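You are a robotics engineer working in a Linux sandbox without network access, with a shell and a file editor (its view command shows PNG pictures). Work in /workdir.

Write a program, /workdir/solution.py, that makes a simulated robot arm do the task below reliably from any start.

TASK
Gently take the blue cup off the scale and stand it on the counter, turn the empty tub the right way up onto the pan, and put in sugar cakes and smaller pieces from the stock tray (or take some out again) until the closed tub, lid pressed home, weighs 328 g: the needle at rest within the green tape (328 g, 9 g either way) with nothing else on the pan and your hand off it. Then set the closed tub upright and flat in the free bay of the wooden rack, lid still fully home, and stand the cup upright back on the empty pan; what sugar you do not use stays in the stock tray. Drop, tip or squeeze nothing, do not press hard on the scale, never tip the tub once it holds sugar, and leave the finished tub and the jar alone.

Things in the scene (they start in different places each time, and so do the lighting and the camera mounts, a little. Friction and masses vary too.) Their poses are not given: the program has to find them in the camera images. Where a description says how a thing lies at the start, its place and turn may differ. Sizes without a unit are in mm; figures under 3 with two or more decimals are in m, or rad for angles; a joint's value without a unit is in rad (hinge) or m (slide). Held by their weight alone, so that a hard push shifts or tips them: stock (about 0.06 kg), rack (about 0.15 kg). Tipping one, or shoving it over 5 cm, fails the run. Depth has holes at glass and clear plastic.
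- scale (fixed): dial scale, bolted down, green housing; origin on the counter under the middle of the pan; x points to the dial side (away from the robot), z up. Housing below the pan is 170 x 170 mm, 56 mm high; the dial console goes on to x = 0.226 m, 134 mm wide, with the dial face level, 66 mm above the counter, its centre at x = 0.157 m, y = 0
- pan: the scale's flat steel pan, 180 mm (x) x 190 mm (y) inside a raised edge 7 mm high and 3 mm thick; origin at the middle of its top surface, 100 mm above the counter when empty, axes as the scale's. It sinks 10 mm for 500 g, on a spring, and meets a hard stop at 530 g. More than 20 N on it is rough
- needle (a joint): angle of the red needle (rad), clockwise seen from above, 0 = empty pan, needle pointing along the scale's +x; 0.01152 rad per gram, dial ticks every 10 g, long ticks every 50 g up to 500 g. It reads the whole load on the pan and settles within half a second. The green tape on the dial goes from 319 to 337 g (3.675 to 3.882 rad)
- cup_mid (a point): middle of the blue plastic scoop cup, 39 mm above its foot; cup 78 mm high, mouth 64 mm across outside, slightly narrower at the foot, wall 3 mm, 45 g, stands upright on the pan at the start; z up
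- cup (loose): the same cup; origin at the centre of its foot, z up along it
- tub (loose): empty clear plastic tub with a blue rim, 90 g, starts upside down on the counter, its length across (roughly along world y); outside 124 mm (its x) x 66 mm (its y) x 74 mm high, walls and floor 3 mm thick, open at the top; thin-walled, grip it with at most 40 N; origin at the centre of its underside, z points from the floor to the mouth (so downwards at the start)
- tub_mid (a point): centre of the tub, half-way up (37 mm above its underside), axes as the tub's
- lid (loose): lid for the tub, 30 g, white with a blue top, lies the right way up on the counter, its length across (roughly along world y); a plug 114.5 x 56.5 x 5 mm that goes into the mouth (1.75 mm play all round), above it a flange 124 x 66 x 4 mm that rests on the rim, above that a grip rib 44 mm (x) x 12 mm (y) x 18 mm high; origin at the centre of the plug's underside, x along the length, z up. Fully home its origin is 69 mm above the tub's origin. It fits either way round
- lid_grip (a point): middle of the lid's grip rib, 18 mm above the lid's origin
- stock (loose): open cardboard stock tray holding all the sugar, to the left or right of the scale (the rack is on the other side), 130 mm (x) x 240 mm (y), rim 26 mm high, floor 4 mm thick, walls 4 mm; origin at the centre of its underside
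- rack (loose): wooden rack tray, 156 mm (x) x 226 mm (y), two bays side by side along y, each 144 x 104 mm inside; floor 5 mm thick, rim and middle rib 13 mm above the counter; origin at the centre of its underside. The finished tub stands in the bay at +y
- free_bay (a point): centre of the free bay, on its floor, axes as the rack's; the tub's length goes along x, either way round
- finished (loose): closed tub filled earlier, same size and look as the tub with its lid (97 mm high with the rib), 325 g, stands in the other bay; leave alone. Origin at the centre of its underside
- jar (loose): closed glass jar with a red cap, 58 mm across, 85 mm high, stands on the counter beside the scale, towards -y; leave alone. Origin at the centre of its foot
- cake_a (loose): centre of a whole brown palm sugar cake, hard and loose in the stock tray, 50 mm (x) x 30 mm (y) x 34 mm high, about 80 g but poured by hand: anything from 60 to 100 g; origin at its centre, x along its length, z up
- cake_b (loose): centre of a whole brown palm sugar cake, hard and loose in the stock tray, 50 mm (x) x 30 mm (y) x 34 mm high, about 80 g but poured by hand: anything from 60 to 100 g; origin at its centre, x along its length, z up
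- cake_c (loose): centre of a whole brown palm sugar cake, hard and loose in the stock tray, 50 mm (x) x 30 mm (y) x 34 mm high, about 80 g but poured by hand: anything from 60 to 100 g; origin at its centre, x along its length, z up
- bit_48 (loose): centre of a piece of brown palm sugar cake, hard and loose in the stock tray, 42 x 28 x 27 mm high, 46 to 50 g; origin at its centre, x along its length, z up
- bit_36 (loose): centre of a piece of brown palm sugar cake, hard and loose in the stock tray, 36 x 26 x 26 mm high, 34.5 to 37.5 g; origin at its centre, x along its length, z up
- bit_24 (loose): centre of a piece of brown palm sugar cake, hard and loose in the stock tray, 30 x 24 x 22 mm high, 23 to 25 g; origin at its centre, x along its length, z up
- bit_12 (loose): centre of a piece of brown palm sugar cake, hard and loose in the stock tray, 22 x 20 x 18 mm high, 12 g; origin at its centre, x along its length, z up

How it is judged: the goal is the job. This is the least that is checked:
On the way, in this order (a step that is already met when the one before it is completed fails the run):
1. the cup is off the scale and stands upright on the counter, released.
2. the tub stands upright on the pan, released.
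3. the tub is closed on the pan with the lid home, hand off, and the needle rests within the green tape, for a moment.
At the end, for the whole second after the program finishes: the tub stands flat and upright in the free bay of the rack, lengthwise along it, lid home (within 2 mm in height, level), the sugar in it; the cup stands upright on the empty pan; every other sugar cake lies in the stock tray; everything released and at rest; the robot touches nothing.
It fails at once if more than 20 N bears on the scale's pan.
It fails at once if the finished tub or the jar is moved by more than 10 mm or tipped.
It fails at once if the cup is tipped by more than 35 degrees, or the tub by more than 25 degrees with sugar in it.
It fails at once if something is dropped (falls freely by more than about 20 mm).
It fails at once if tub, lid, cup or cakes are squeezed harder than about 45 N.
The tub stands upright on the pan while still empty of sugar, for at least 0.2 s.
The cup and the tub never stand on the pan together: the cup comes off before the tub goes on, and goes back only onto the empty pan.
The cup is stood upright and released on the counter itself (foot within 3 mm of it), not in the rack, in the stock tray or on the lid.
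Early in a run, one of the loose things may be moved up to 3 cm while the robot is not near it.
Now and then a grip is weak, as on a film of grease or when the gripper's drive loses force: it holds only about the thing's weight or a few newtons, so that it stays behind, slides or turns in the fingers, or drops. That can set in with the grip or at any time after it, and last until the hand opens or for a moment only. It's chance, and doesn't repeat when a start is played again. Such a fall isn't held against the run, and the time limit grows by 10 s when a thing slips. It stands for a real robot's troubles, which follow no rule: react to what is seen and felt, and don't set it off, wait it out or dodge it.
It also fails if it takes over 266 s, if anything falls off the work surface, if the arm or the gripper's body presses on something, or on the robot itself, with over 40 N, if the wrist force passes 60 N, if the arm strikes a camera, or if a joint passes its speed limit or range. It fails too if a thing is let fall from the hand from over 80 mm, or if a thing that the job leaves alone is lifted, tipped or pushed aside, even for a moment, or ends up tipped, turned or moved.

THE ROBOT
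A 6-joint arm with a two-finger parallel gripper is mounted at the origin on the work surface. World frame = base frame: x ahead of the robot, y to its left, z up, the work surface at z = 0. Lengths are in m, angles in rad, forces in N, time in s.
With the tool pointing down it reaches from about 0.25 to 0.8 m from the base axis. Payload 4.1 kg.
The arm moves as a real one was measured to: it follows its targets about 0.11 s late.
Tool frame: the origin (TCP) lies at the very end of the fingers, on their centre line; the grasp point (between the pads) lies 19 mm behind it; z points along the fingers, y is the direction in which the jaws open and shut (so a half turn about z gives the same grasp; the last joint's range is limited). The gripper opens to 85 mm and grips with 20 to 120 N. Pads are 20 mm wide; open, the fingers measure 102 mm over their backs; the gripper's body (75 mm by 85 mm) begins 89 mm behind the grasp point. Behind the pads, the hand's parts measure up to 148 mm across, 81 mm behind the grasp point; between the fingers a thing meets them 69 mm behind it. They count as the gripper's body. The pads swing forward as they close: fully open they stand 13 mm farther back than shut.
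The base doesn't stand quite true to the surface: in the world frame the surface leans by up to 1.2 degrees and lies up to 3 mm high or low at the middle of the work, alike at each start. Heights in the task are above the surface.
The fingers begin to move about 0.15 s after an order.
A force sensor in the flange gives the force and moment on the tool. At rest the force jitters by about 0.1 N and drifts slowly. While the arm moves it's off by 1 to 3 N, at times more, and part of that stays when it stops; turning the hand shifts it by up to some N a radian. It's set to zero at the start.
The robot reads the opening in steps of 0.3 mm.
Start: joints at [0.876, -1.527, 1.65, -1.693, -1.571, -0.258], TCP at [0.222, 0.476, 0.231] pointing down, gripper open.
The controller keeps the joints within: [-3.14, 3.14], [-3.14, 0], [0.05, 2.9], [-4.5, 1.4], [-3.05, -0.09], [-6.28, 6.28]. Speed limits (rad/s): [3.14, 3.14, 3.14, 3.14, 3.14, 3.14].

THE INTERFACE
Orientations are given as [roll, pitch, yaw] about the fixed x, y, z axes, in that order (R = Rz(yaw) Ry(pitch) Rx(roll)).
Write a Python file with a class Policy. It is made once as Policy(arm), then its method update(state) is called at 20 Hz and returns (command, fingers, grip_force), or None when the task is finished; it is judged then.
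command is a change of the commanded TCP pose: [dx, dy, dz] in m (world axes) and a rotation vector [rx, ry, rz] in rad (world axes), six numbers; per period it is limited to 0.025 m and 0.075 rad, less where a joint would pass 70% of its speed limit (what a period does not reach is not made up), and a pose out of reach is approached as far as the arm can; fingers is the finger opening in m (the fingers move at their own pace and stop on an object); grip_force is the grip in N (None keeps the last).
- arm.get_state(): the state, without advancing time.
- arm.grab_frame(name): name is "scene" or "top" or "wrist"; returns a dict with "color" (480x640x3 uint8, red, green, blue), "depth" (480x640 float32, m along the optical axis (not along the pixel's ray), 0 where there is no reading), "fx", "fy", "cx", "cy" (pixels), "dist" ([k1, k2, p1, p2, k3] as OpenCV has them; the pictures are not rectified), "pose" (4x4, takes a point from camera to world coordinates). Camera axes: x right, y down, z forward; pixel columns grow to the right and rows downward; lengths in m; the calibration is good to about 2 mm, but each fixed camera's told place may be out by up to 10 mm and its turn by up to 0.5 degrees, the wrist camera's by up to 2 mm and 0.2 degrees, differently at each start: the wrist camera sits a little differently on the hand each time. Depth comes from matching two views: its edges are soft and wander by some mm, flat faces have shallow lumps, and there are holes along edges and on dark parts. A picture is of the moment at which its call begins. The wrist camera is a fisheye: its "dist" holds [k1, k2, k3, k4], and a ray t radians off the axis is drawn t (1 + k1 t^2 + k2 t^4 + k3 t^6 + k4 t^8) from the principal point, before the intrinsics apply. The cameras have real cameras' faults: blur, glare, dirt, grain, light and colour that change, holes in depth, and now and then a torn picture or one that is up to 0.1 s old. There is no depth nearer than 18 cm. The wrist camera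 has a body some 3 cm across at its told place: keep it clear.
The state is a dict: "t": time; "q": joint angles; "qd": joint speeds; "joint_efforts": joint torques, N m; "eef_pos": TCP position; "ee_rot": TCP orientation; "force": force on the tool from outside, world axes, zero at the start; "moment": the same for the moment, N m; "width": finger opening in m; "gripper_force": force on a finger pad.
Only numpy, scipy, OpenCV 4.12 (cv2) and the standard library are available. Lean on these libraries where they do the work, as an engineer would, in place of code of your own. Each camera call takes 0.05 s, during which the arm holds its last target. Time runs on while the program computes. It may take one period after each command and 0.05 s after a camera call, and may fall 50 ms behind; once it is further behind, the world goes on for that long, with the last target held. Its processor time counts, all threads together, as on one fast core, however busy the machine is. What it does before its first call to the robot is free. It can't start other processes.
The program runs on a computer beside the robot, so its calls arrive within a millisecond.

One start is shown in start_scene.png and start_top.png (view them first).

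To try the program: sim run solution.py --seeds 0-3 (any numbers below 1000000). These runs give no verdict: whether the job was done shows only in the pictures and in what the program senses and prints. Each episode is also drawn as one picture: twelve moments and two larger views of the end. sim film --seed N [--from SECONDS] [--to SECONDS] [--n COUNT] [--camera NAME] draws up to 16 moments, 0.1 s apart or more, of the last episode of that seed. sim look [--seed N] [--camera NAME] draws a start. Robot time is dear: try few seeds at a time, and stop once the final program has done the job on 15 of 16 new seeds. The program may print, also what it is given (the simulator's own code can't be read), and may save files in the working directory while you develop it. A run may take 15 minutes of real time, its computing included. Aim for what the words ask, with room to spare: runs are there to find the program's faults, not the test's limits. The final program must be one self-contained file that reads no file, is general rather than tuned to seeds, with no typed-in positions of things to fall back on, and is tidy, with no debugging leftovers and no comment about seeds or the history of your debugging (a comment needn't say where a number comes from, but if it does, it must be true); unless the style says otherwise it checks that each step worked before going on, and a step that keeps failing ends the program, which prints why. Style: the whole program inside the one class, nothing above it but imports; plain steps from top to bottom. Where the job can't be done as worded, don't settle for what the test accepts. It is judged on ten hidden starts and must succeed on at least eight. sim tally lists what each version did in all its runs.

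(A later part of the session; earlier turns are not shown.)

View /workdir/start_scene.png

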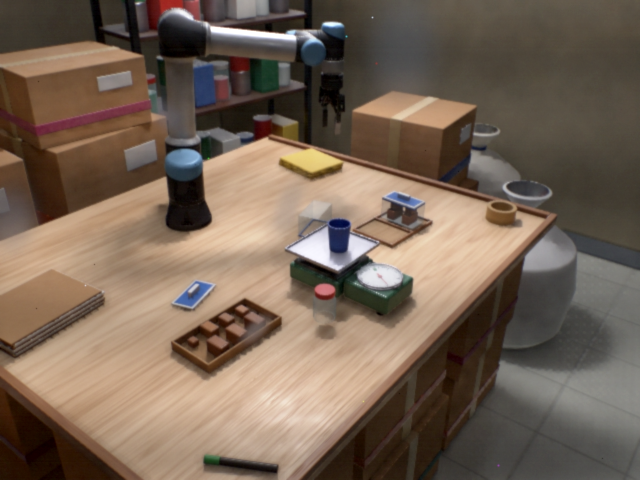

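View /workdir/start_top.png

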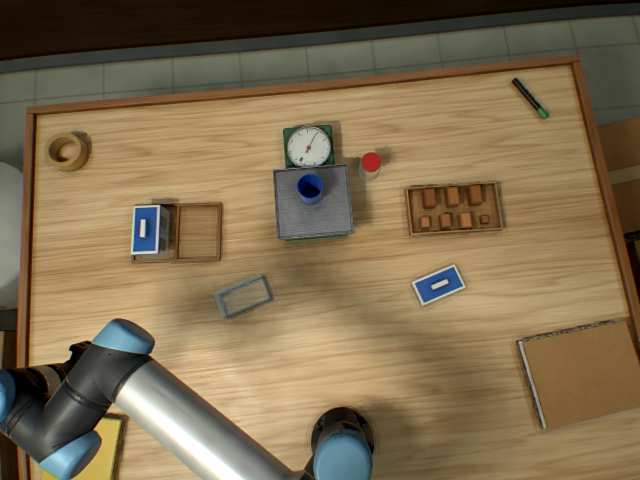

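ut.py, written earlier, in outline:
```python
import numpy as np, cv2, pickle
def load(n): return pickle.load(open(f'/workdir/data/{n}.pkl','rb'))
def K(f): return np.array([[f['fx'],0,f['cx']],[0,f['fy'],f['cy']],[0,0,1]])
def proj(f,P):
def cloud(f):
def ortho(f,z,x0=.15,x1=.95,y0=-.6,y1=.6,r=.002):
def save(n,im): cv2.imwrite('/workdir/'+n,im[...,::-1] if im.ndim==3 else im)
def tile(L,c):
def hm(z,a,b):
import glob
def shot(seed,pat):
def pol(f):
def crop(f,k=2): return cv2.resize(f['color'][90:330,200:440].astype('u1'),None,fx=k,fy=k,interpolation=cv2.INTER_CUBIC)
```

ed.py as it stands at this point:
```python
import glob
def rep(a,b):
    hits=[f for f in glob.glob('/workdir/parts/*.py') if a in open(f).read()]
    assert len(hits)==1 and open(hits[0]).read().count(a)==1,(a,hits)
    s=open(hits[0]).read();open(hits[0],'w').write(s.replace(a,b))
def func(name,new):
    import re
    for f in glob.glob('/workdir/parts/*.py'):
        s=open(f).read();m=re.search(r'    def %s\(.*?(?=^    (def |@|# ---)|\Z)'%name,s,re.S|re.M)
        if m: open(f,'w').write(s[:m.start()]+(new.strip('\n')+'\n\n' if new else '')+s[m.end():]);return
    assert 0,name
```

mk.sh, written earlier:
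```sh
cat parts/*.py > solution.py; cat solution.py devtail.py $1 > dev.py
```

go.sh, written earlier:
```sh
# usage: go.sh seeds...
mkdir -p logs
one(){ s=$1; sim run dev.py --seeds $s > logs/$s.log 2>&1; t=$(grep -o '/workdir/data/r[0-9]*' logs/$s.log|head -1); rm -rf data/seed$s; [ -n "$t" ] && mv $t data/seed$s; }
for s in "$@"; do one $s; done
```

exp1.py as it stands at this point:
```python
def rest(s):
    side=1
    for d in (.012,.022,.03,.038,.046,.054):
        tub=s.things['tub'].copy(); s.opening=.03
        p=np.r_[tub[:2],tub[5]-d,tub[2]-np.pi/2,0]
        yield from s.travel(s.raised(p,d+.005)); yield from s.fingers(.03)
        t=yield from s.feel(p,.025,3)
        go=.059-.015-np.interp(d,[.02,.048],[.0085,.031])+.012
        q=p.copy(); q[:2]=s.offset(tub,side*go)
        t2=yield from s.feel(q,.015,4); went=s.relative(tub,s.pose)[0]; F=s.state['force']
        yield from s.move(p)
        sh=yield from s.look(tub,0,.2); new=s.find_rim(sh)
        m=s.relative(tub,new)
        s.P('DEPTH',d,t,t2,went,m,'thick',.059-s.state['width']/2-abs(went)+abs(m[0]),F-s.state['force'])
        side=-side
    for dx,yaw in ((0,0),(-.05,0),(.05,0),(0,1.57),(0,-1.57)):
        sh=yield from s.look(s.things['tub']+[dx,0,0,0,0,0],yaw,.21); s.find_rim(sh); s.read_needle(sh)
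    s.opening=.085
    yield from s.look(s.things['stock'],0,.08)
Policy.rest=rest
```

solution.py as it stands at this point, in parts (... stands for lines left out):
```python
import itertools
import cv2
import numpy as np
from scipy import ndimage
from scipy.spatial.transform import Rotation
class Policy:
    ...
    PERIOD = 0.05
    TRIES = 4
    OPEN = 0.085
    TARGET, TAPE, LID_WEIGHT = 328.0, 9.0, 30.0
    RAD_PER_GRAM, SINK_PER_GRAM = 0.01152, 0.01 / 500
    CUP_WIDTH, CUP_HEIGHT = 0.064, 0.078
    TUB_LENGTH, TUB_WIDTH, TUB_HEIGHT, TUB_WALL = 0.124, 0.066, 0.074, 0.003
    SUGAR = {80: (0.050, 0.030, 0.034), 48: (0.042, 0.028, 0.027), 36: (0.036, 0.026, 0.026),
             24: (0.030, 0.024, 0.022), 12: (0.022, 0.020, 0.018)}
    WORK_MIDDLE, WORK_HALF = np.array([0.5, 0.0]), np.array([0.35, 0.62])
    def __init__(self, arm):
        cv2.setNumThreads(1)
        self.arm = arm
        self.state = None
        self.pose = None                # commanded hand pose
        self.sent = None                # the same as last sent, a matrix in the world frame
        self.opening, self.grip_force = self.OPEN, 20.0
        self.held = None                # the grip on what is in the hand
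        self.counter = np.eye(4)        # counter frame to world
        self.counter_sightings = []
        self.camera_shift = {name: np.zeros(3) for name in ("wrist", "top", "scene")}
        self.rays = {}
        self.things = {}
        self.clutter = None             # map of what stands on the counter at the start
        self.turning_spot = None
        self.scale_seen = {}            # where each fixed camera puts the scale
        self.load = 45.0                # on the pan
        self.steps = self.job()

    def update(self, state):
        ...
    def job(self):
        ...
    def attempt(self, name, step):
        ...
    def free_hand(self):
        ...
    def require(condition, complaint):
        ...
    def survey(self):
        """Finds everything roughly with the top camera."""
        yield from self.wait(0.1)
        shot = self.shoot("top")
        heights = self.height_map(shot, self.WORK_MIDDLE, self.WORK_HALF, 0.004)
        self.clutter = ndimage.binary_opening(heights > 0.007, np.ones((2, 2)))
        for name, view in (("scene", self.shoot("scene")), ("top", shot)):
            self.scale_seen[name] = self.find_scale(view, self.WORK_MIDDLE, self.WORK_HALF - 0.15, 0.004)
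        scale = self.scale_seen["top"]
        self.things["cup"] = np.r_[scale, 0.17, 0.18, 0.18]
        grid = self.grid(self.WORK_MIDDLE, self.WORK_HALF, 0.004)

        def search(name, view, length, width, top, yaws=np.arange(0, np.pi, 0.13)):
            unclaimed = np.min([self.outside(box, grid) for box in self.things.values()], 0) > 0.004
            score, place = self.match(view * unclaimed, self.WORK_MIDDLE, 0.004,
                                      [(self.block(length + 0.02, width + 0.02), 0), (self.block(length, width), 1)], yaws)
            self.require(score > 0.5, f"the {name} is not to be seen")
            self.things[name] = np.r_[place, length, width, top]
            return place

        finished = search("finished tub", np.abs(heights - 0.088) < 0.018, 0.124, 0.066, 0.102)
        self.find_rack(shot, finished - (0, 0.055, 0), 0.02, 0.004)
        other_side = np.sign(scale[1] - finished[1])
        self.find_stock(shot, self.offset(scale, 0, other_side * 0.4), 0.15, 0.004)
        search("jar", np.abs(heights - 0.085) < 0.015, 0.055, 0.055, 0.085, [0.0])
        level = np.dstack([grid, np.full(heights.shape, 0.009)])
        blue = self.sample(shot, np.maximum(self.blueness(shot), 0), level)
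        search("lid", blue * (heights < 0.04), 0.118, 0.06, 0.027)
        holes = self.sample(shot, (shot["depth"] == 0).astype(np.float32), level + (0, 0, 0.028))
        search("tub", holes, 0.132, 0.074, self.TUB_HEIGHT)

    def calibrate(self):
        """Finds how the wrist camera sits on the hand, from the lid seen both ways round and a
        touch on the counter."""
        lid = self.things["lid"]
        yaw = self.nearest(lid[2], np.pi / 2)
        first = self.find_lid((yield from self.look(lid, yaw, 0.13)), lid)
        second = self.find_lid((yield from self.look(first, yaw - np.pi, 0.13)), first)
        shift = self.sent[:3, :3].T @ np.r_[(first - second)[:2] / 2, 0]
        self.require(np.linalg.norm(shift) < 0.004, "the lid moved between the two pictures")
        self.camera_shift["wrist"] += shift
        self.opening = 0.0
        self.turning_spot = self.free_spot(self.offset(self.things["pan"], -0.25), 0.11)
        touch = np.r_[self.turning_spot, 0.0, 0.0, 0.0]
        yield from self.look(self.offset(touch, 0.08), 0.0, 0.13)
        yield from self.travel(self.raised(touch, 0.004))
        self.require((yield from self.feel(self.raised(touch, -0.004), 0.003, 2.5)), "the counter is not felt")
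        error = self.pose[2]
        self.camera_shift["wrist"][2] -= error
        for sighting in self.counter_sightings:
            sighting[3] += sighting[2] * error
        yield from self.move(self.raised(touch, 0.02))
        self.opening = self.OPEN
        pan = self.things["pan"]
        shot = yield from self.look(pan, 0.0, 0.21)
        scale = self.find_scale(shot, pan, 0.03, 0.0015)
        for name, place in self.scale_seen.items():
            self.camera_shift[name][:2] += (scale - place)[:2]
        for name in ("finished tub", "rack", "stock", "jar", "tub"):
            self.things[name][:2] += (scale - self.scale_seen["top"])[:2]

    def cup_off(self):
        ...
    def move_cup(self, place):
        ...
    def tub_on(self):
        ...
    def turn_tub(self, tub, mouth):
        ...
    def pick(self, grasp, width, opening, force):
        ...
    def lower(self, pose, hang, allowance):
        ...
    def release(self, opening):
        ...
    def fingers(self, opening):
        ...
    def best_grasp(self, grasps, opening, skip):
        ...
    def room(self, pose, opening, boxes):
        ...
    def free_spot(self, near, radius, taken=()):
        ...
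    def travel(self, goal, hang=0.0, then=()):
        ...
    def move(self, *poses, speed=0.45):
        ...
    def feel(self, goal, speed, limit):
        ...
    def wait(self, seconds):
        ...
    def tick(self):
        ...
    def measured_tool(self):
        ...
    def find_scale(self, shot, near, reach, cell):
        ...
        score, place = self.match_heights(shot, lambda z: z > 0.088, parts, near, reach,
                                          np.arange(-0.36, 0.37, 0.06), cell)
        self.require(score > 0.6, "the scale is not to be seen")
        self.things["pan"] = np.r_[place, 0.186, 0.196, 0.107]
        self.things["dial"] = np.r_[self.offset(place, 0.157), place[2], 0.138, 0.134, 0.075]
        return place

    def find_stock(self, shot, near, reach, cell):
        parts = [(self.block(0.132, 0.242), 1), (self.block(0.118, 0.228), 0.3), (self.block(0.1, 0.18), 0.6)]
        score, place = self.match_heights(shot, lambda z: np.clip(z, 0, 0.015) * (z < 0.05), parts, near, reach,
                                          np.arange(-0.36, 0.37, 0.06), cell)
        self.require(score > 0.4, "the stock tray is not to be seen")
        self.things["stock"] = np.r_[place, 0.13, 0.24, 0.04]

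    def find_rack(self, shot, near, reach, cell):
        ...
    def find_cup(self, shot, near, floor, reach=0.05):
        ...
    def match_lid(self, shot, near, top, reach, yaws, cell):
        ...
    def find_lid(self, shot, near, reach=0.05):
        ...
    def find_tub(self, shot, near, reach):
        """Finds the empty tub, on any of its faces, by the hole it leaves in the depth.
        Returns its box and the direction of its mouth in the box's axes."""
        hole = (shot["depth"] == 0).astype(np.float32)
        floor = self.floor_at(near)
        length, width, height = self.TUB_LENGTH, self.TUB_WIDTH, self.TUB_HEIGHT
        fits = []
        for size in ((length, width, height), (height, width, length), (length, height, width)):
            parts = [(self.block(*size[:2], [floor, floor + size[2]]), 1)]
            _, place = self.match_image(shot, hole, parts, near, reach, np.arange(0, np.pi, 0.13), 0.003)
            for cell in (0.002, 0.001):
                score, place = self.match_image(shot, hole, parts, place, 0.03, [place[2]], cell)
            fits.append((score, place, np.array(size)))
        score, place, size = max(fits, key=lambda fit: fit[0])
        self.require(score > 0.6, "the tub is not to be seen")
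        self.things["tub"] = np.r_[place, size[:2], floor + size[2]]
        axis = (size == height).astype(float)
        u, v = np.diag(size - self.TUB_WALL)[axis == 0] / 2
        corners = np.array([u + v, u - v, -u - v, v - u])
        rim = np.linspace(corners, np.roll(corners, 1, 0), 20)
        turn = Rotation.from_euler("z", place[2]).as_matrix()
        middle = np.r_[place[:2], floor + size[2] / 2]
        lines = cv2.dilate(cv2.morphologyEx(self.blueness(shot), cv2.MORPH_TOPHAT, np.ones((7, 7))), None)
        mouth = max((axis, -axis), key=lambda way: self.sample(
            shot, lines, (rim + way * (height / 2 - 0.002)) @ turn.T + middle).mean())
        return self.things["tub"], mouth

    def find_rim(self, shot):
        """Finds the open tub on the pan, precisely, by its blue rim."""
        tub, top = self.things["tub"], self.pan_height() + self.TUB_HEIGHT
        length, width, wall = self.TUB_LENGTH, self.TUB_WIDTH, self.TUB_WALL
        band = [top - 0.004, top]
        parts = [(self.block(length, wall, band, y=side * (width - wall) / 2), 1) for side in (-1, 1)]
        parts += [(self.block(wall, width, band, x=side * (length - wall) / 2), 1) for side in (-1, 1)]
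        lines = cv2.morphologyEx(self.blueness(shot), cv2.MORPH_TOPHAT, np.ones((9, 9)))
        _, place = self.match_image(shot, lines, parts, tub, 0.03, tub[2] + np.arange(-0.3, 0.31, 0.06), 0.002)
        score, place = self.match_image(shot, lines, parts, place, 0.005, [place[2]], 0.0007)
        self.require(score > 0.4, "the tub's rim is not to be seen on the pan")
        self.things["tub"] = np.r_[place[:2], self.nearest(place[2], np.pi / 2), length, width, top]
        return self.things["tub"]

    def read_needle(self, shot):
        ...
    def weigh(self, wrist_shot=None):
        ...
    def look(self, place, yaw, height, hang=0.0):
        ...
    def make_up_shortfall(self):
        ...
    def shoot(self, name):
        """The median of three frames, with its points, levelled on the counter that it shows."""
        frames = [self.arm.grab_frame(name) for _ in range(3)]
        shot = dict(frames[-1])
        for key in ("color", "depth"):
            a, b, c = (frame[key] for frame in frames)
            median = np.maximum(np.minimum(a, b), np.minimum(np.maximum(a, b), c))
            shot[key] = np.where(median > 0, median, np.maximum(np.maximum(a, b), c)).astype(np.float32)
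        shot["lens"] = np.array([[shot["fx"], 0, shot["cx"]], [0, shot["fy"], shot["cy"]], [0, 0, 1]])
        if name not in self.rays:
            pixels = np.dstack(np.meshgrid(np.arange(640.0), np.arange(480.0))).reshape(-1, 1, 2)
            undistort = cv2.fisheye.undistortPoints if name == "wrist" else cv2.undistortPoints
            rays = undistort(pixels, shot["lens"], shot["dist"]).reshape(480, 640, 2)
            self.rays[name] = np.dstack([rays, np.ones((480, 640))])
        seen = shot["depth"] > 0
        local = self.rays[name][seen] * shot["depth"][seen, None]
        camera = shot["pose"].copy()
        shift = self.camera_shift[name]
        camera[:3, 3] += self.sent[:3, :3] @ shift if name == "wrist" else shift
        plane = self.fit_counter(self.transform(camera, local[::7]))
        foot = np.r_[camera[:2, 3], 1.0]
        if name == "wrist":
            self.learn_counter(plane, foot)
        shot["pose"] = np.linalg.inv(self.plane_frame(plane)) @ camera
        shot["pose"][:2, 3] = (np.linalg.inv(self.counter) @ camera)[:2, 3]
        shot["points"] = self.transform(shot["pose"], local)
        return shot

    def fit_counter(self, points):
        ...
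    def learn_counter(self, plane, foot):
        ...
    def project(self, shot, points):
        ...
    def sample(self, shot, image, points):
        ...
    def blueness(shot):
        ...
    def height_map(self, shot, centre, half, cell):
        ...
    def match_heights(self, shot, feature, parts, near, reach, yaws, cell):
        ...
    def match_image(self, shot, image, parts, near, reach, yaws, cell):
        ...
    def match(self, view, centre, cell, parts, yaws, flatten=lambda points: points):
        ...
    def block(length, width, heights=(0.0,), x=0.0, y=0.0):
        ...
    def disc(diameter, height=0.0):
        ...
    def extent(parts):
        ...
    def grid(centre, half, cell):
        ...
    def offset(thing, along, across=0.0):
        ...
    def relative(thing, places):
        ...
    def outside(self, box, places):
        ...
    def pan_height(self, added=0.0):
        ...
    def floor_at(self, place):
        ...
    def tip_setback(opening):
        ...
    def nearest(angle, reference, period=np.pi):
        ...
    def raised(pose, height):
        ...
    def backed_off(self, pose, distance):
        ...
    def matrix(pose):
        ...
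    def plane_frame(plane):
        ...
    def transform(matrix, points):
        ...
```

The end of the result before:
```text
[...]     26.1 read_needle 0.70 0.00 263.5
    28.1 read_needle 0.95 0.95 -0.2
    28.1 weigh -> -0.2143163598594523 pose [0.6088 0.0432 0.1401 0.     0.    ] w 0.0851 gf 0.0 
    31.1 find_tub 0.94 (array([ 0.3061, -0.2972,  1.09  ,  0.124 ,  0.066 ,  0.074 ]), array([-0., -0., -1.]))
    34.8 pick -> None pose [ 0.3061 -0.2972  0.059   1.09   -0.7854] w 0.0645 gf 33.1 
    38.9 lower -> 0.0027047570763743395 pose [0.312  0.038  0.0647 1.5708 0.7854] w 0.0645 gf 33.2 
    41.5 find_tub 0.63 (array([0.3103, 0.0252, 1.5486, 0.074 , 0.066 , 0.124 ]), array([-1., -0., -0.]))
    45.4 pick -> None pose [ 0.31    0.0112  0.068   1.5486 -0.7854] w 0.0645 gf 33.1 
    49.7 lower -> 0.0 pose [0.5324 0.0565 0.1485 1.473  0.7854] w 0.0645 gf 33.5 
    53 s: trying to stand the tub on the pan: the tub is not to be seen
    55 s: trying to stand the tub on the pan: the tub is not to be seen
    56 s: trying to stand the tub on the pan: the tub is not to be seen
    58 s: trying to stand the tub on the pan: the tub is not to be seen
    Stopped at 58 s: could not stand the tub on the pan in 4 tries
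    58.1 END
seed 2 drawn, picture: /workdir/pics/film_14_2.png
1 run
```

```bash
cd /workdir; ls data/seed2; python3 -c "
from ut import *
F=[shot(2,n+'*wrist') for n in ('015','031','041','05[23]')]
f=shot(2,'000*scene');p=pol(shot(2,'015'));pan=p.things['pan']
E=[cv2.resize(hm(p.height_map(f,pan,[.25,.25],.004),.0,.12),(480,480),interpolation=0)]
for n in ('top','scene'):
  f=shot(2,'026*'+n);x,y=f['things']['dial'][:2];E.append(cv2.resize(ortho(f,.066,x-.08,x+.08,y-.08,y+.08,.0005),(480,480)).clip(0,255).astype('u1'))
f=shot(2,'028');E.append(cv2.resize(ortho(f,.066,x-.08,x+.08,y-.08,y+.08,.0005),(480,480)).clip(0,255).astype('u1'))
save('a.png',tile([crop(f) for f in F]+[dcrop(f) for f in F]+E,4))
T=np.loadtxt('data/seed2/trace.txt')
for a,b in ((13,14.2),(23.3,24.3),(38,39.1),(49,50)):print(T[(T[:,0]>a)&(T[:,0]<b)][:,[3,8,14]].T)
"
```

View /workdir/a.png

View /workdir/pics/film_14_2.png

```text
000.1_scene.pkl
000.1_top.pkl
002.9_wrist.pkl
007.5_wrist.pkl
011.0_wrist.pkl
015.9_wrist.pkl
016.5_wrist.pkl
026.1_scene.pkl
026.1_top.pkl
026.1_wrist.pkl
028.1_wrist.pkl
031.1_wrist.pkl
041.5_wrist.pkl
053.1_wrist.pkl
054.8_wrist.pkl
056.5_wrist.pkl
058.1_wrist.pkl
trace.txt
[[ 0.0013  0.0012  0.001   0.0009  0.0007  0.0006  0.0004  0.0003  0.0001  0.     -0.0001 -0.0003  0.0004  0.0004  0.0002  0.0002  0.0015  0.0053  0.0104
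   0.0154  0.0189  0.02    0.0218  0.0271]
 [ 0.2626 -0.0986  0.1784  0.7594  0.1728  0.3952  0.5153  0.4609  0.4614  0.3693  0.5347  0.4264 11.2305 16.8755  0.9514 -0.2527  0.2532 -0.4061 -1.1192
  -1.1419 -1.4402 -0.3119 -0.258   0.3923]
 [-0.0041 -0.0043 -0.0044 -0.0046 -0.0047 -0.0049 -0.005  -0.0052 -0.0053 -0.0055 -0.0056 -0.0057 -0.0059 -0.0059 -0.0058 -0.0057 -0.0057 -0.0057 -0.0052
  -0.0034 -0.      0.0043  0.0085  0.0115]]
[[0.045  0.045  0.045  0.045  0.045  0.0449 0.0447 0.0446 0.0444 0.0443 0.0441 0.044  0.0438 0.0445 0.0445 0.0443 0.0443 0.0443 0.0443 0.0443]
 [0.2239 0.6519 0.1217 0.1962 0.3369 0.371  0.3542 0.41   0.6166 0.6745 0.7491 0.9425 2.0947 2.6158 3.3481 0.9075 0.8073 0.8324 0.8387 0.8807]
 [0.0411 0.0409 0.0409 0.0409 0.0408 0.0408 0.0408 0.0408 0.0407 0.0406 0.0404 0.0403 0.0401 0.0401 0.0401 0.0402 0.0402 0.0402 0.0402 0.0402]]
[[ 0.0705  0.0699  0.0693  0.0687  0.0681  0.0675  0.067   0.0664  0.0658  0.0652  0.0646  0.064   0.064   0.064   0.0655  0.0655  0.0647  0.0647  0.0647
   0.0647  0.0647  0.0647]
 [-0.1616 -0.8852 -0.9475 -0.9453 -1.4342 -0.7066 -0.8264 -0.623  -0.6309 -0.5204 -1.0459 -0.5777 -0.5637 -0.5237  4.6754  4.208  -0.7482 -0.3148 -0.5482
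  -0.7437 -0.5797 -0.7216]
 [ 0.0663  0.0657  0.0651  0.0645  0.0639  0.0633  0.0627  0.0621  0.0616  0.061   0.0604  0.0598  0.0592  0.0586  0.0583  0.0583  0.0587  0.0591  0.059
   0.0588  0.0587  0.0587]]
[[ 0.1505  0.1505  0.1505  0.1505  0.1505  0.1505  0.1505  0.1501  0.1497  0.1493  0.1489  0.1485  0.1485  0.1485  0.1485  0.1485  0.1485  0.1485  0.1485
   0.1485]
 [-0.4637  0.0524 -0.2975 -0.0418 -0.071  -0.0715 -0.0264  0.0141 -0.0111  0.0265  0.782   1.1705  1.4329  1.192   1.1829  0.9927  1.4218  0.8265 -0.2444
   0.2038]
 [ 0.1487  0.1479  0.1473  0.147   0.1469  0.1469  0.1469  0.1469  0.1468  0.1467  0.1465  0.1461  0.1457  0.1454  0.1451  0.145   0.145   0.1449  0.1449
   0.1448]]
```

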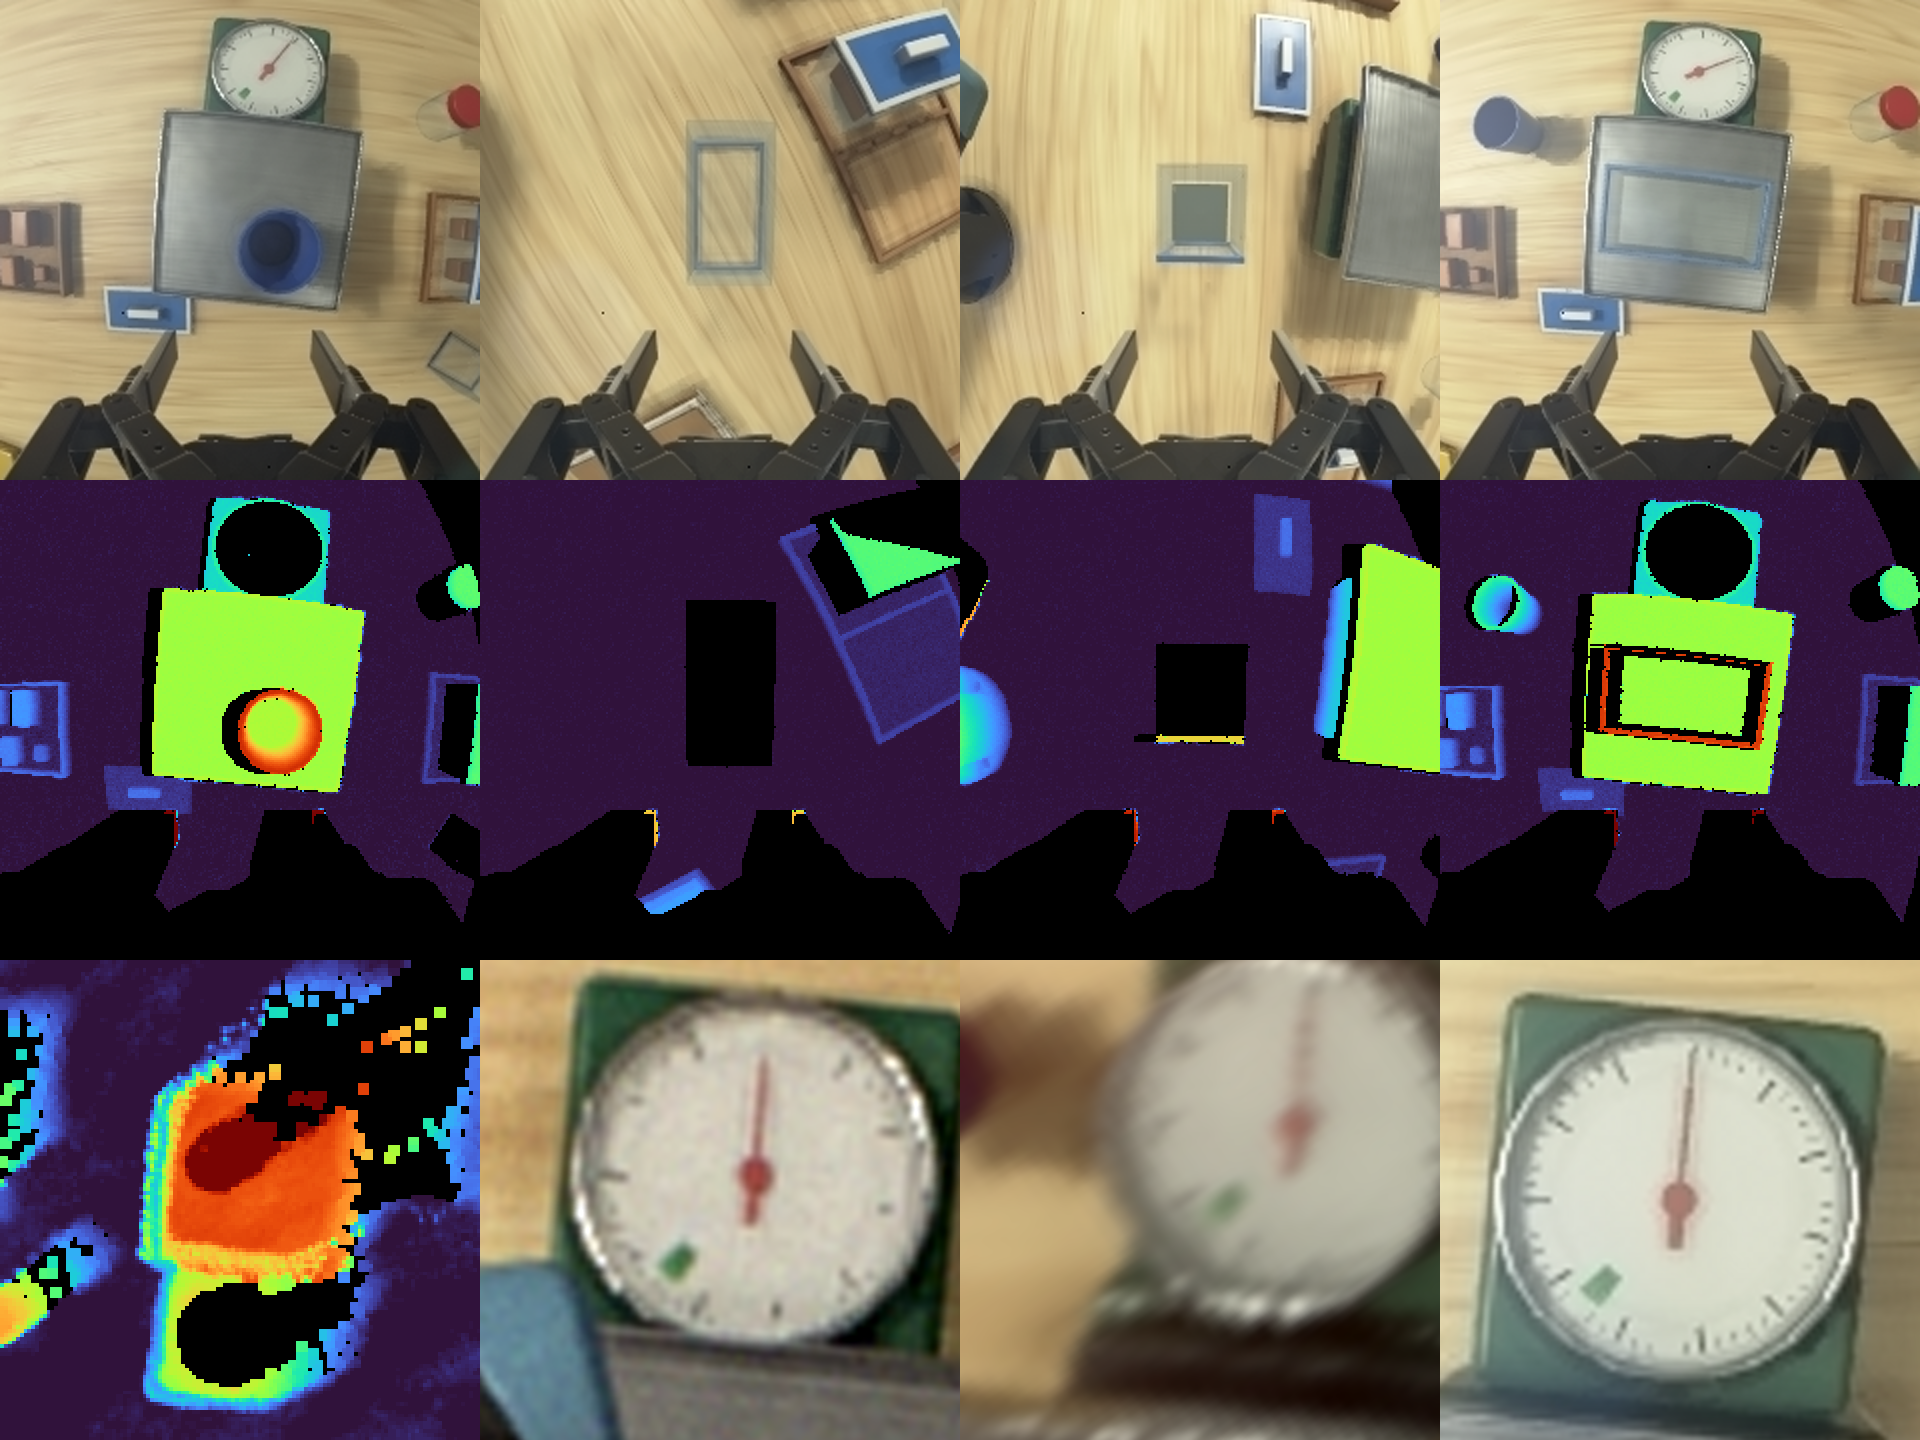

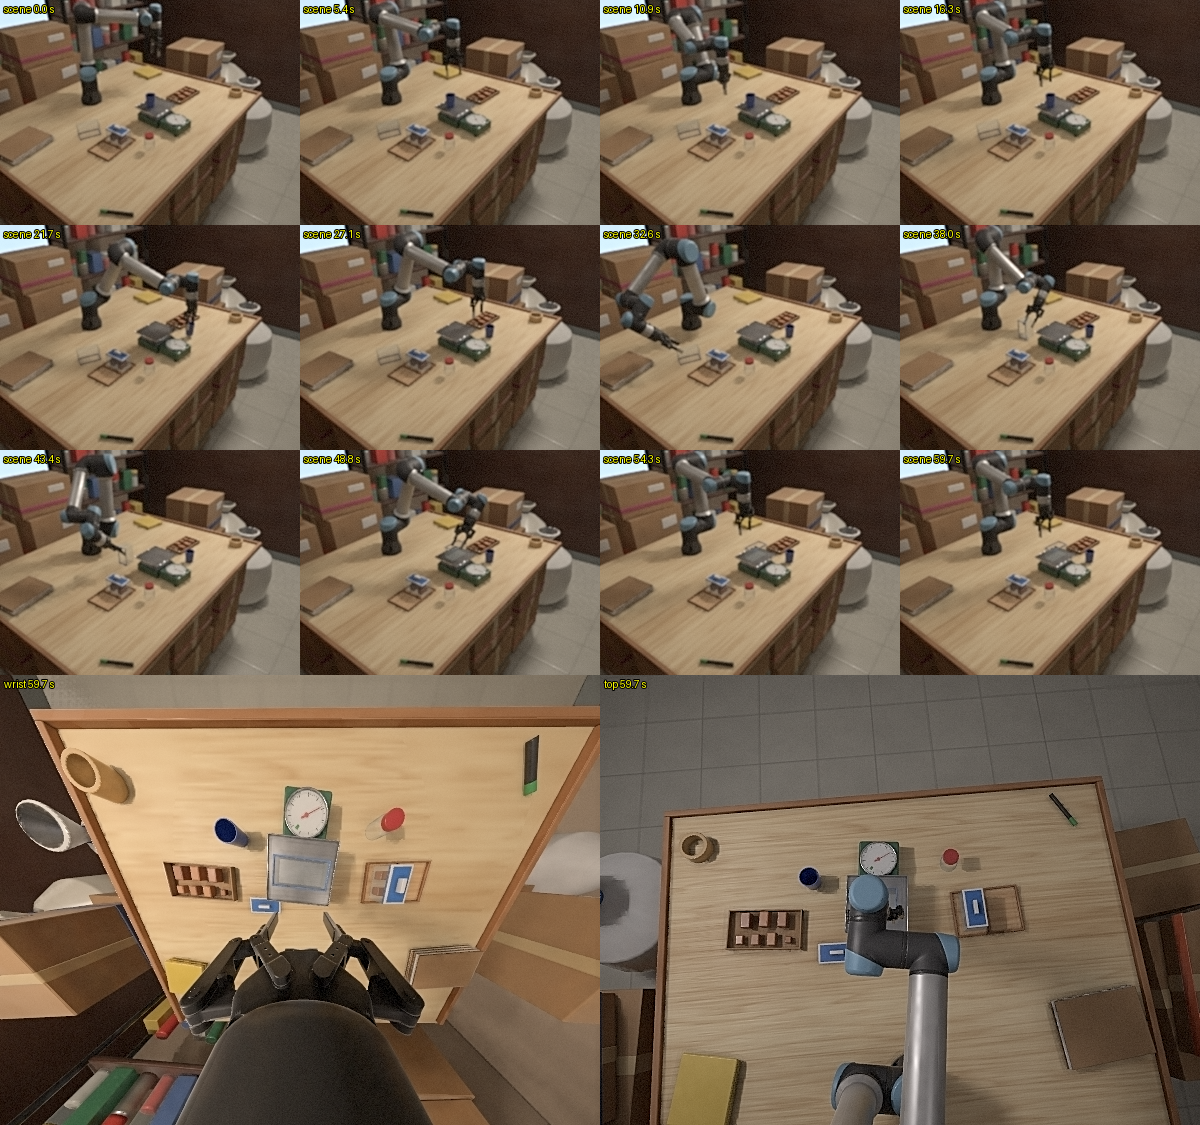

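```bash
cd /workdir; python3 - <<'E'
from ed import *
rep('''        for name, view in (("scene", self.shoot("scene")), ("top", shot)):
            self.scale_seen[name] = self.find_scale(view, self.WORK_MIDDLE, self.WORK_HALF - 0.15, 0.004)
        scale = self.scale_seen["top"]
''','''        scale = self.find_scale(shot, self.WORK_MIDDLE, self.WORK_HALF - 0.15, 0.004)
        self.dial_seen = {"top": self.find_dial(shot), "scene": self.find_dial(self.shoot("scene"))}
''')
rep('self.scale_seen = {}            # where each fixed camera puts the scale','self.dial_seen = {}             # where each fixed camera puts the dial')
rep('''        scale = self.find_scale(shot, pan, 0.03, 0.0015)
        for name, place in self.scale_seen.items():
            self.camera_shift[name][:2] += (scale - place)[:2]
''','''        self.find_scale(shot, pan, 0.03, 0.0015)
        for name, place in self.dial_seen.items():
            self.camera_shift[name][:2] = self.things["dial"][:2] - place
''')
rep('(scale - self.scale_seen["top"])[:2]','self.camera_shift["top"][:2]')
rep('''    def find_stock(''','''    def find_dial(self, shot):
        """Finds the dial by the hole that its glass leaves in the depth."""
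        hole = (shot["depth"] == 0).astype(np.float32)
        return self.match_image(shot, hole, [(self.disc(0.116, 0.071), 1)], self.things["dial"], 0.05, [0.0], 0.002)[1][:2]

    def find_stock(''')
rep('''        hole = (shot["depth"] == 0).astype(np.float32)
        floor = self.floor_at(near)
''','''        floor = self.floor_at(near)
        high = np.zeros_like(shot["depth"])
        high[shot["depth"] > 0] = shot["points"][:, 2] > floor + 0.02
        hole = np.maximum(shot["depth"] == 0, cv2.morphologyEx(high, cv2.MORPH_TOPHAT, np.ones((7, 7))))
''')
rep('''        for size in ((length, width, height), (height, width, length), (length, height, width)):
            parts = [(self.block(*size[:2], [floor, floor + size[2]]), 1)]
''','''        bare_floor = [(self.block(length - 0.006, width - 0.006, [floor + self.TUB_WALL]), 0)]
        for size, inside in (((length, width, height), []), ((length, width, height), bare_floor),
                             ((height, width, length), []), ((length, height, width), [])):
            parts = [(self.block(*size[:2], [floor, floor + size[2]]), 1)] + inside
''')
E
sh mk.sh exp1.py; python3 -c "
from ut import *
from dev import Policy
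for n in ('031','041','053'):
    f=shot(2,n+'*wrist');p=pol(f);p.__class__=Policy;p.state={'t':0}
    m=p.match
    def mm(*a):
        r=m(*a)
        if a[2]==.001:print('  ',r)
        return r
    p.match=mm
    p.find_tub(f,p.things['tub'],.06)
p.load=90;p.find_rim(f);p.read_needle(f);print(p.find_dial(f),p.things['dial'])
for n in ('top','scene'):
    g=shot(2,'000*'+n);q=pol(g);d=q.find_dial(g);p.things['dial'][:2]=d;print(d);p.read_needle(g)
"; sh go.sh 2; tail -n +14 logs/2.log
```

```text
   (0.9984926651085009, array([ 0.3061, -0.2972,  1.09  ]))
   (0.5817672712549462, array([ 0.3051, -0.2986,  1.1173]))
   (0.6851980044540897, array([ 0.3025, -0.3015,  0.8183]))
   (0.9406396900378634, array([ 0.3064, -0.2971,  1.087 ]))
0.0 find_tub 0.94 (array([ 0.3061, -0.2972,  1.09  ,  0.124 ,  0.066 ,  0.074 ]), array([-0., -0., -1.]))
   (0.6428859974700339, array([0.3113, 0.0305, 1.2992]))
   (0.06784301996231079, array([0.2873, 0.0139, 0.0566]))
   (0.9819100155141496, array([0.3103, 0.0247, 1.5552]))
   (0.622534429482555, array([0.3114, 0.0335, 1.4294]))
0.0 find_tub 0.62 (array([0.3103, 0.0247, 1.5552, 0.074 , 0.066 , 0.124 ]), array([-1., -0., -0.]))
   (0.45168967851545994, array([0.5233, 0.1188, 2.9237]))
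   (0.8477006921860356, array([0.5315, 0.06  , 1.4579]))
   (0.4163112727981571, array([0.5295, 0.0918, 1.4528]))
   (0.4483951200365307, array([0.523 , 0.1182, 2.9177]))
0.0 find_tub 0.45 (array([0.5315, 0.06  , 1.4579, 0.124 , 0.066 , 0.174 ]), array([0., 0., 1.]))
0.0 find_rim 0.82 [0.5318 0.059  1.4598 0.124  0.066  0.1722]
   (0.9113974647451037, array([0.6889, 0.0433, 5.1438]))
0.0 read_needle 0.91 0.91 90.4
[0.6893 0.0418] [ 0.6889  0.0432 -0.0978  0.138   0.134   0.075 ]
    24.1 lower -> 0.0013690803889968226 pose [0.656  0.272  0.0444 0.     0.    ] w 0.0625 gf 28.7 
    26.0 find_cup 0.88 [0.6545 0.2708 0.     0.064  0.064  0.078 ]
    26.0 read_needle 0.78 0.00 271.6
    26.0 read_needle 0.81 0.00 2.5
    28.0 read_needle 0.95 0.95 -0.2
    28.0 weigh -> -0.22893264144265782 pose [0.6088 0.043  0.1401 0.     0.    ] w 0.0851 gf 0.0 
    31.0 find_tub 0.95 (array([ 0.3061, -0.297 ,  1.0969,  0.124 ,  0.066 ,  0.074 ]), array([-0., -0., -1.]))
    34.8 pick -> None pose [ 0.3061 -0.297   0.059   1.0969 -0.7854] w 0.0645 gf 33.1 
    39.2 lower -> 0.0019842828828693926 pose [0.3121 0.038  0.064  1.5708 0.7854] w 0.0645 gf 33.3 
    41.8 find_tub 0.64 (array([0.3111, 0.0244, 1.5671, 0.074 , 0.066 , 0.124 ]), array([-1., -0., -0.]))
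    45.8 pick -> None pose [ 0.3111  0.0104  0.068   1.5671 -0.7854] w 0.0645 gf 33.1 
    50.1 lower -> 0.0 pose [0.5324 0.0565 0.1485 1.4722 0.7854] w 0.0645 gf 33.5 
    53.5 find_tub 0.44 (array([0.5316, 0.0598, 1.4576, 0.124 , 0.066 , 0.174 ]), array([0., 0., 1.]))
    53.5 read_needle 0.90 0.00 90.6
    53.5 read_needle 0.89 0.00 89.2
    53.5 read_needle 0.91 0.91 90.4
    53.5 weigh -> 90.38655084611256 pose [0.4526 0.0584 0.2115 0.     0.    ] w 0.0851 gf 0.0 
    53.5 find_rim 0.82 [0.532  0.0588 1.4604 0.124  0.066  0.1722]
    61.3 find_rim 0.80 [0.5331 0.0692 1.4596 0.124  0.066  0.1722]
    61.3 DEPTH 0.012 False False 0.047500000000000014 [0.0105 0.    ] thick 0.006918005009613719 [-0.3187 -0.4547  0.7891]
    68.8 find_rim 0.83 [0.5319 0.0601 1.4637 0.124  0.066  0.1722]
    68.8 DEPTH 0.022 False False -0.04589285714285714 [-0.0091  0.0002] thick 0.007165395837273882 [-0.5385  1.0719 -1.4649]
    76.2 find_rim 0.84 [0.5326 0.0642 1.4653 0.124  0.066  0.1722]
    76.2 DEPTH 0.03 False False 0.03946428571428572 [ 0.0041 -0.0002] thick 0.00857737661390477 [-0.6395 -0.0914 -0.1581]
    83.5 find_rim 0.84 [0.5325 0.0639 1.4648 0.124  0.066  0.1722]
    83.5 DEPTH 0.038 False False -0.03303571428571428 [-0.0003  0.    ] thick 0.011212283367856353 [-0.0814 -0.6844  0.3728]
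    90.6 find_rim 0.84 [0.5325 0.0639 1.4641 0.124  0.066  0.1722]
    90.6 DEPTH 0.046 False False 0.026607142857142864 [-0. -0.] thick 0.017372489288477302 [-0.697  -1.0241 -0.3011]
    98.0 find_rim 0.84 [0.5325 0.0639 1.4639 0.124  0.066  0.1722]
    98.0 DEPTH 0.054 False False -0.025 [0.     0.0001] thick 0.018966475769547093 [ 0.2737 -0.0931  0.3598]
    98.8 find_rim 0.82 [0.5325 0.0637 1.4653 0.124  0.066  0.1722]
    98.8 read_needle 0.91 0.91 90.5
    99.8 find_rim 0.84 [0.5319 0.0636 1.4648 0.124  0.066  0.1722]
    99.8 read_needle 0.90 0.90 90.0
    101.0 find_rim 0.83 [0.5332 0.0639 1.4647 0.124  0.066  0.1722]
    101.0 read_needle 0.92 0.92 90.3
    103.4 find_rim 0.83 [0.5323 0.0638 1.467  0.124  0.066  0.1722]
    103.4 read_needle 0.91 0.91 90.4
    107.7 find_rim 0.84 [0.5322 0.0636 1.4662 0.124  0.066  0.1722]
    107.7 read_needle 0.91 0.91 90.1
    110.7 END
seed 2 drawn, picture: /workdir/pics/film_15_2.png
1 run
Traceback (most recent call last):
  File "<string>", line 15, in <module>
    g=shot(2,'000*'+n);q=pol(g);d=q.find_dial(g);p.things['dial'][:2]=d;print(d);p.read_needle(g)
                                  ~~~~~~~~~~~^^^
  File "/workdir/solution.py", line 373, in find_dial
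    return self.match_image(shot, hole, [(self.disc(0.116, 0.071), 1)], self.things["dial"], 0.05, [0.0], 0.002)[1][:2]
                                                                        ~~~~~~~~~~~^^^^^^^^
KeyError: 'dial'
```

```bash
cd /workdir; python3 - <<'E'
from ed import *
rep('''        foot = np.r_[camera[:2, 3], 1.0]
        if name == "wrist":
            self.learn_counter(plane, foot)
        shot["pose"] = np.linalg.inv(self.plane_frame(plane)) @ camera
        shot["pose"][:2, 3] = (np.linalg.inv(self.counter) @ camera)[:2, 3]
''','''        shot["pose"] = np.linalg.inv(self.plane_frame(plane)) @ camera
        if name == "wrist":
            self.learn_counter(plane, np.r_[camera[:2, 3], 1.0])
            camera = np.linalg.inv(self.counter) @ camera
        shot["pose"][:2, 3] = camera[:2, 3]
''')
rep('band = [top - 0.004, top]','band = [top - 0.008, top]')
E
sed -i 's/(.012,.022,.03,.038,.046,.054)/(.042,.047,.052,.057,.062)/; s/go=.*/go=.059-.015-np.interp(d,[.038,.06],[.011,.02])+.007/; s/in ((0,0),(-.05,0),(.05,0),(0,1.57),(0,-1.57))/in ((-.05,0),(.05,0))/' exp1.py; sh mk.sh exp1.py; sh go.sh 0; cat logs/0.log; python3 -c "
from ut import *
L=[]
for s in (2,0):
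    f=shot(s,'*wrist');p=pol(f);L+=[crop(f),cv2.resize(hm(p.height_map(f,p.things['stock'],[.14,.14],.001),0,.045),(480,480),interpolation=0)]
    f=shot(s,'07*wrist');L+=[crop(f),dcrop(f)]
save('a.png',tile(L,4))"
```

View /workdir/a.png

```text
seed 0: ran (99.12 s, 0.82 s of it while the program computed)
  peaks (forces smoothed over 0.04 s; joint_speed as a share of its limit): {'wrist_N': 9.59, 'joint_speed': 0.65}
  printed:
    TAG /workdir/data/r258885
    0.1 find_scale 0.96 [ 0.588   0.0027 -0.1209]
    0.1 find_rack 0.87 None
    0.1 find_stock 0.84 None
    3.1 find_lid 0.95 [0.3468 0.2665 1.858  0.124  0.066  0.027 ]
    7.4 find_lid 0.93 [0.3457 0.2658 1.8507 0.124  0.066  0.027 ]
    15.0 find_scale 0.86 [ 0.586  -0.0054 -0.1163]
    15.0 calibrate -> None pose [0.5078 0.0027 0.2099 0.     0.    ] w 0.0851 gf 0.0 {'wrist': array([-0.0002, -0.0006, -0.0003]), 'top': array([ 0.0051, -0.0079,  0.    ]), 'scene': array([ 0.0065, -0.0054,  0.    ])}
    15.6 find_cup 0.99 [0.6127 0.019  0.     0.064  0.064  0.1771]
    19.0 pick -> None pose [0.6127 0.019  0.1501 0.     0.    ] w 0.0607 gf 30.1 
    24.3 lower -> -0.000359032724095501 pose [ 0.328  -0.22    0.0426  0.      0.    ] w 0.0607 gf 30.1 
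    26.2 find_cup 0.96 [ 0.3289 -0.2196  0.      0.064   0.064   0.078 ]
    26.2 read_needle 0.94 0.94 0.5
    26.2 read_needle 0.87 0.87 0.5
    26.2 weigh -> 0.48809042389008933 pose [ 0.2481 -0.2199  0.1107  0.      0.    ] w 0.0851 gf 0.0 
    28.8 find_tub 0.95 (array([ 0.4179, -0.0905,  2.2862,  0.124 ,  0.066 ,  0.074 ]), array([-0., -0., -1.]))
    32.6 pick -> None pose [ 0.4179 -0.0905  0.059  -0.8554 -0.7854] w 0.0645 gf 33.3 
    38.0 lower -> 0.0012279584403595972 pose [ 0.312   0.046   0.0632 -1.5708  0.7854] w 0.0645 gf 33.3 
    40.6 find_tub 0.61 (array([0.3126, 0.06  , 1.5696, 0.074 , 0.066 , 0.124 ]), array([1., 0., 0.]))
    44.5 pick -> None pose [ 0.3127  0.074   0.068  -1.572  -0.7854] w 0.0645 gf 33.1 
    48.9 lower -> 0.0 pose [ 0.5862 -0.0034  0.1485 -1.6871  0.7854] w 0.0645 gf 33.5 
    52.5 find_tub 0.45 (array([ 0.5866, -0.0066,  1.4428,  0.124 ,  0.066 ,  0.174 ]), array([0., 0., 1.]))
    52.5 read_needle 0.91 0.91 90.3
    52.5 read_needle 0.91 0.91 90.0
    52.5 read_needle 0.91 0.91 91.7
    52.5 weigh -> 90.66244616522359 pose [ 0.506  -0.0054  0.2115  0.      0.    ] w 0.0851 gf 0.0 
    52.5 find_rim 0.90 [ 0.5872 -0.0076  1.4436  0.124   0.066   0.1722]
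    60.9 find_rim 0.91 [ 0.5879 -0.0023  1.4449  0.124   0.066   0.1722]
    60.9 DEPTH 0.042 False False 0.03836363636363636 [ 0.0053 -0.0001] thick 0.010932230768109584 [-0.7711 -0.918  -0.4589]
    68.8 find_rim 0.90 [ 0.5871 -0.0085  1.4446  0.124   0.066   0.1722]
    68.8 DEPTH 0.047 False False -0.03631818181818181 [-0.0062  0.    ] thick 0.013827192564375923 [ 0.9319  0.3951 -0.2672]
    76.7 find_rim 0.91 [ 0.5874 -0.0054  1.4442  0.124   0.066   0.1722]
    76.7 DEPTH 0.052 False False 0.034272727272727274 [0.0031 0.0001] thick 0.012779862255921587 [-0.1787 -1.5113 -0.3676]
    84.7 find_rim 0.90 [ 0.5872 -0.0075  1.4434  0.124   0.066   0.1722]
    84.7 DEPTH 0.057 False False -0.032227272727272716 [-0.0021 -0.    ] thick 0.013871339626616016 [ 0.78    0.3134 -0.8398]
    92.9 find_rim 0.91 [ 0.5872 -0.0075  1.4434  0.124   0.066   0.1722]
    92.9 DEPTH 0.062 False False 0.030999999999999993 [0. 0.] thick 0.012979818079270488 [-0.0447 -0.6678  0.1472]
    94.0 find_rim 0.91 [ 0.5874 -0.0075  1.4451  0.124   0.066   0.1722]
    94.0 read_needle 0.91 0.91 92.6
    95.2 find_rim 0.89 [ 0.5869 -0.0073  1.4449  0.124   0.066   0.1722]
    95.2 read_needle 0.92 0.92 87.9
    97.7 END
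seed 0 drawn, picture: /workdir/pics/film_16_0.png
1 run
```

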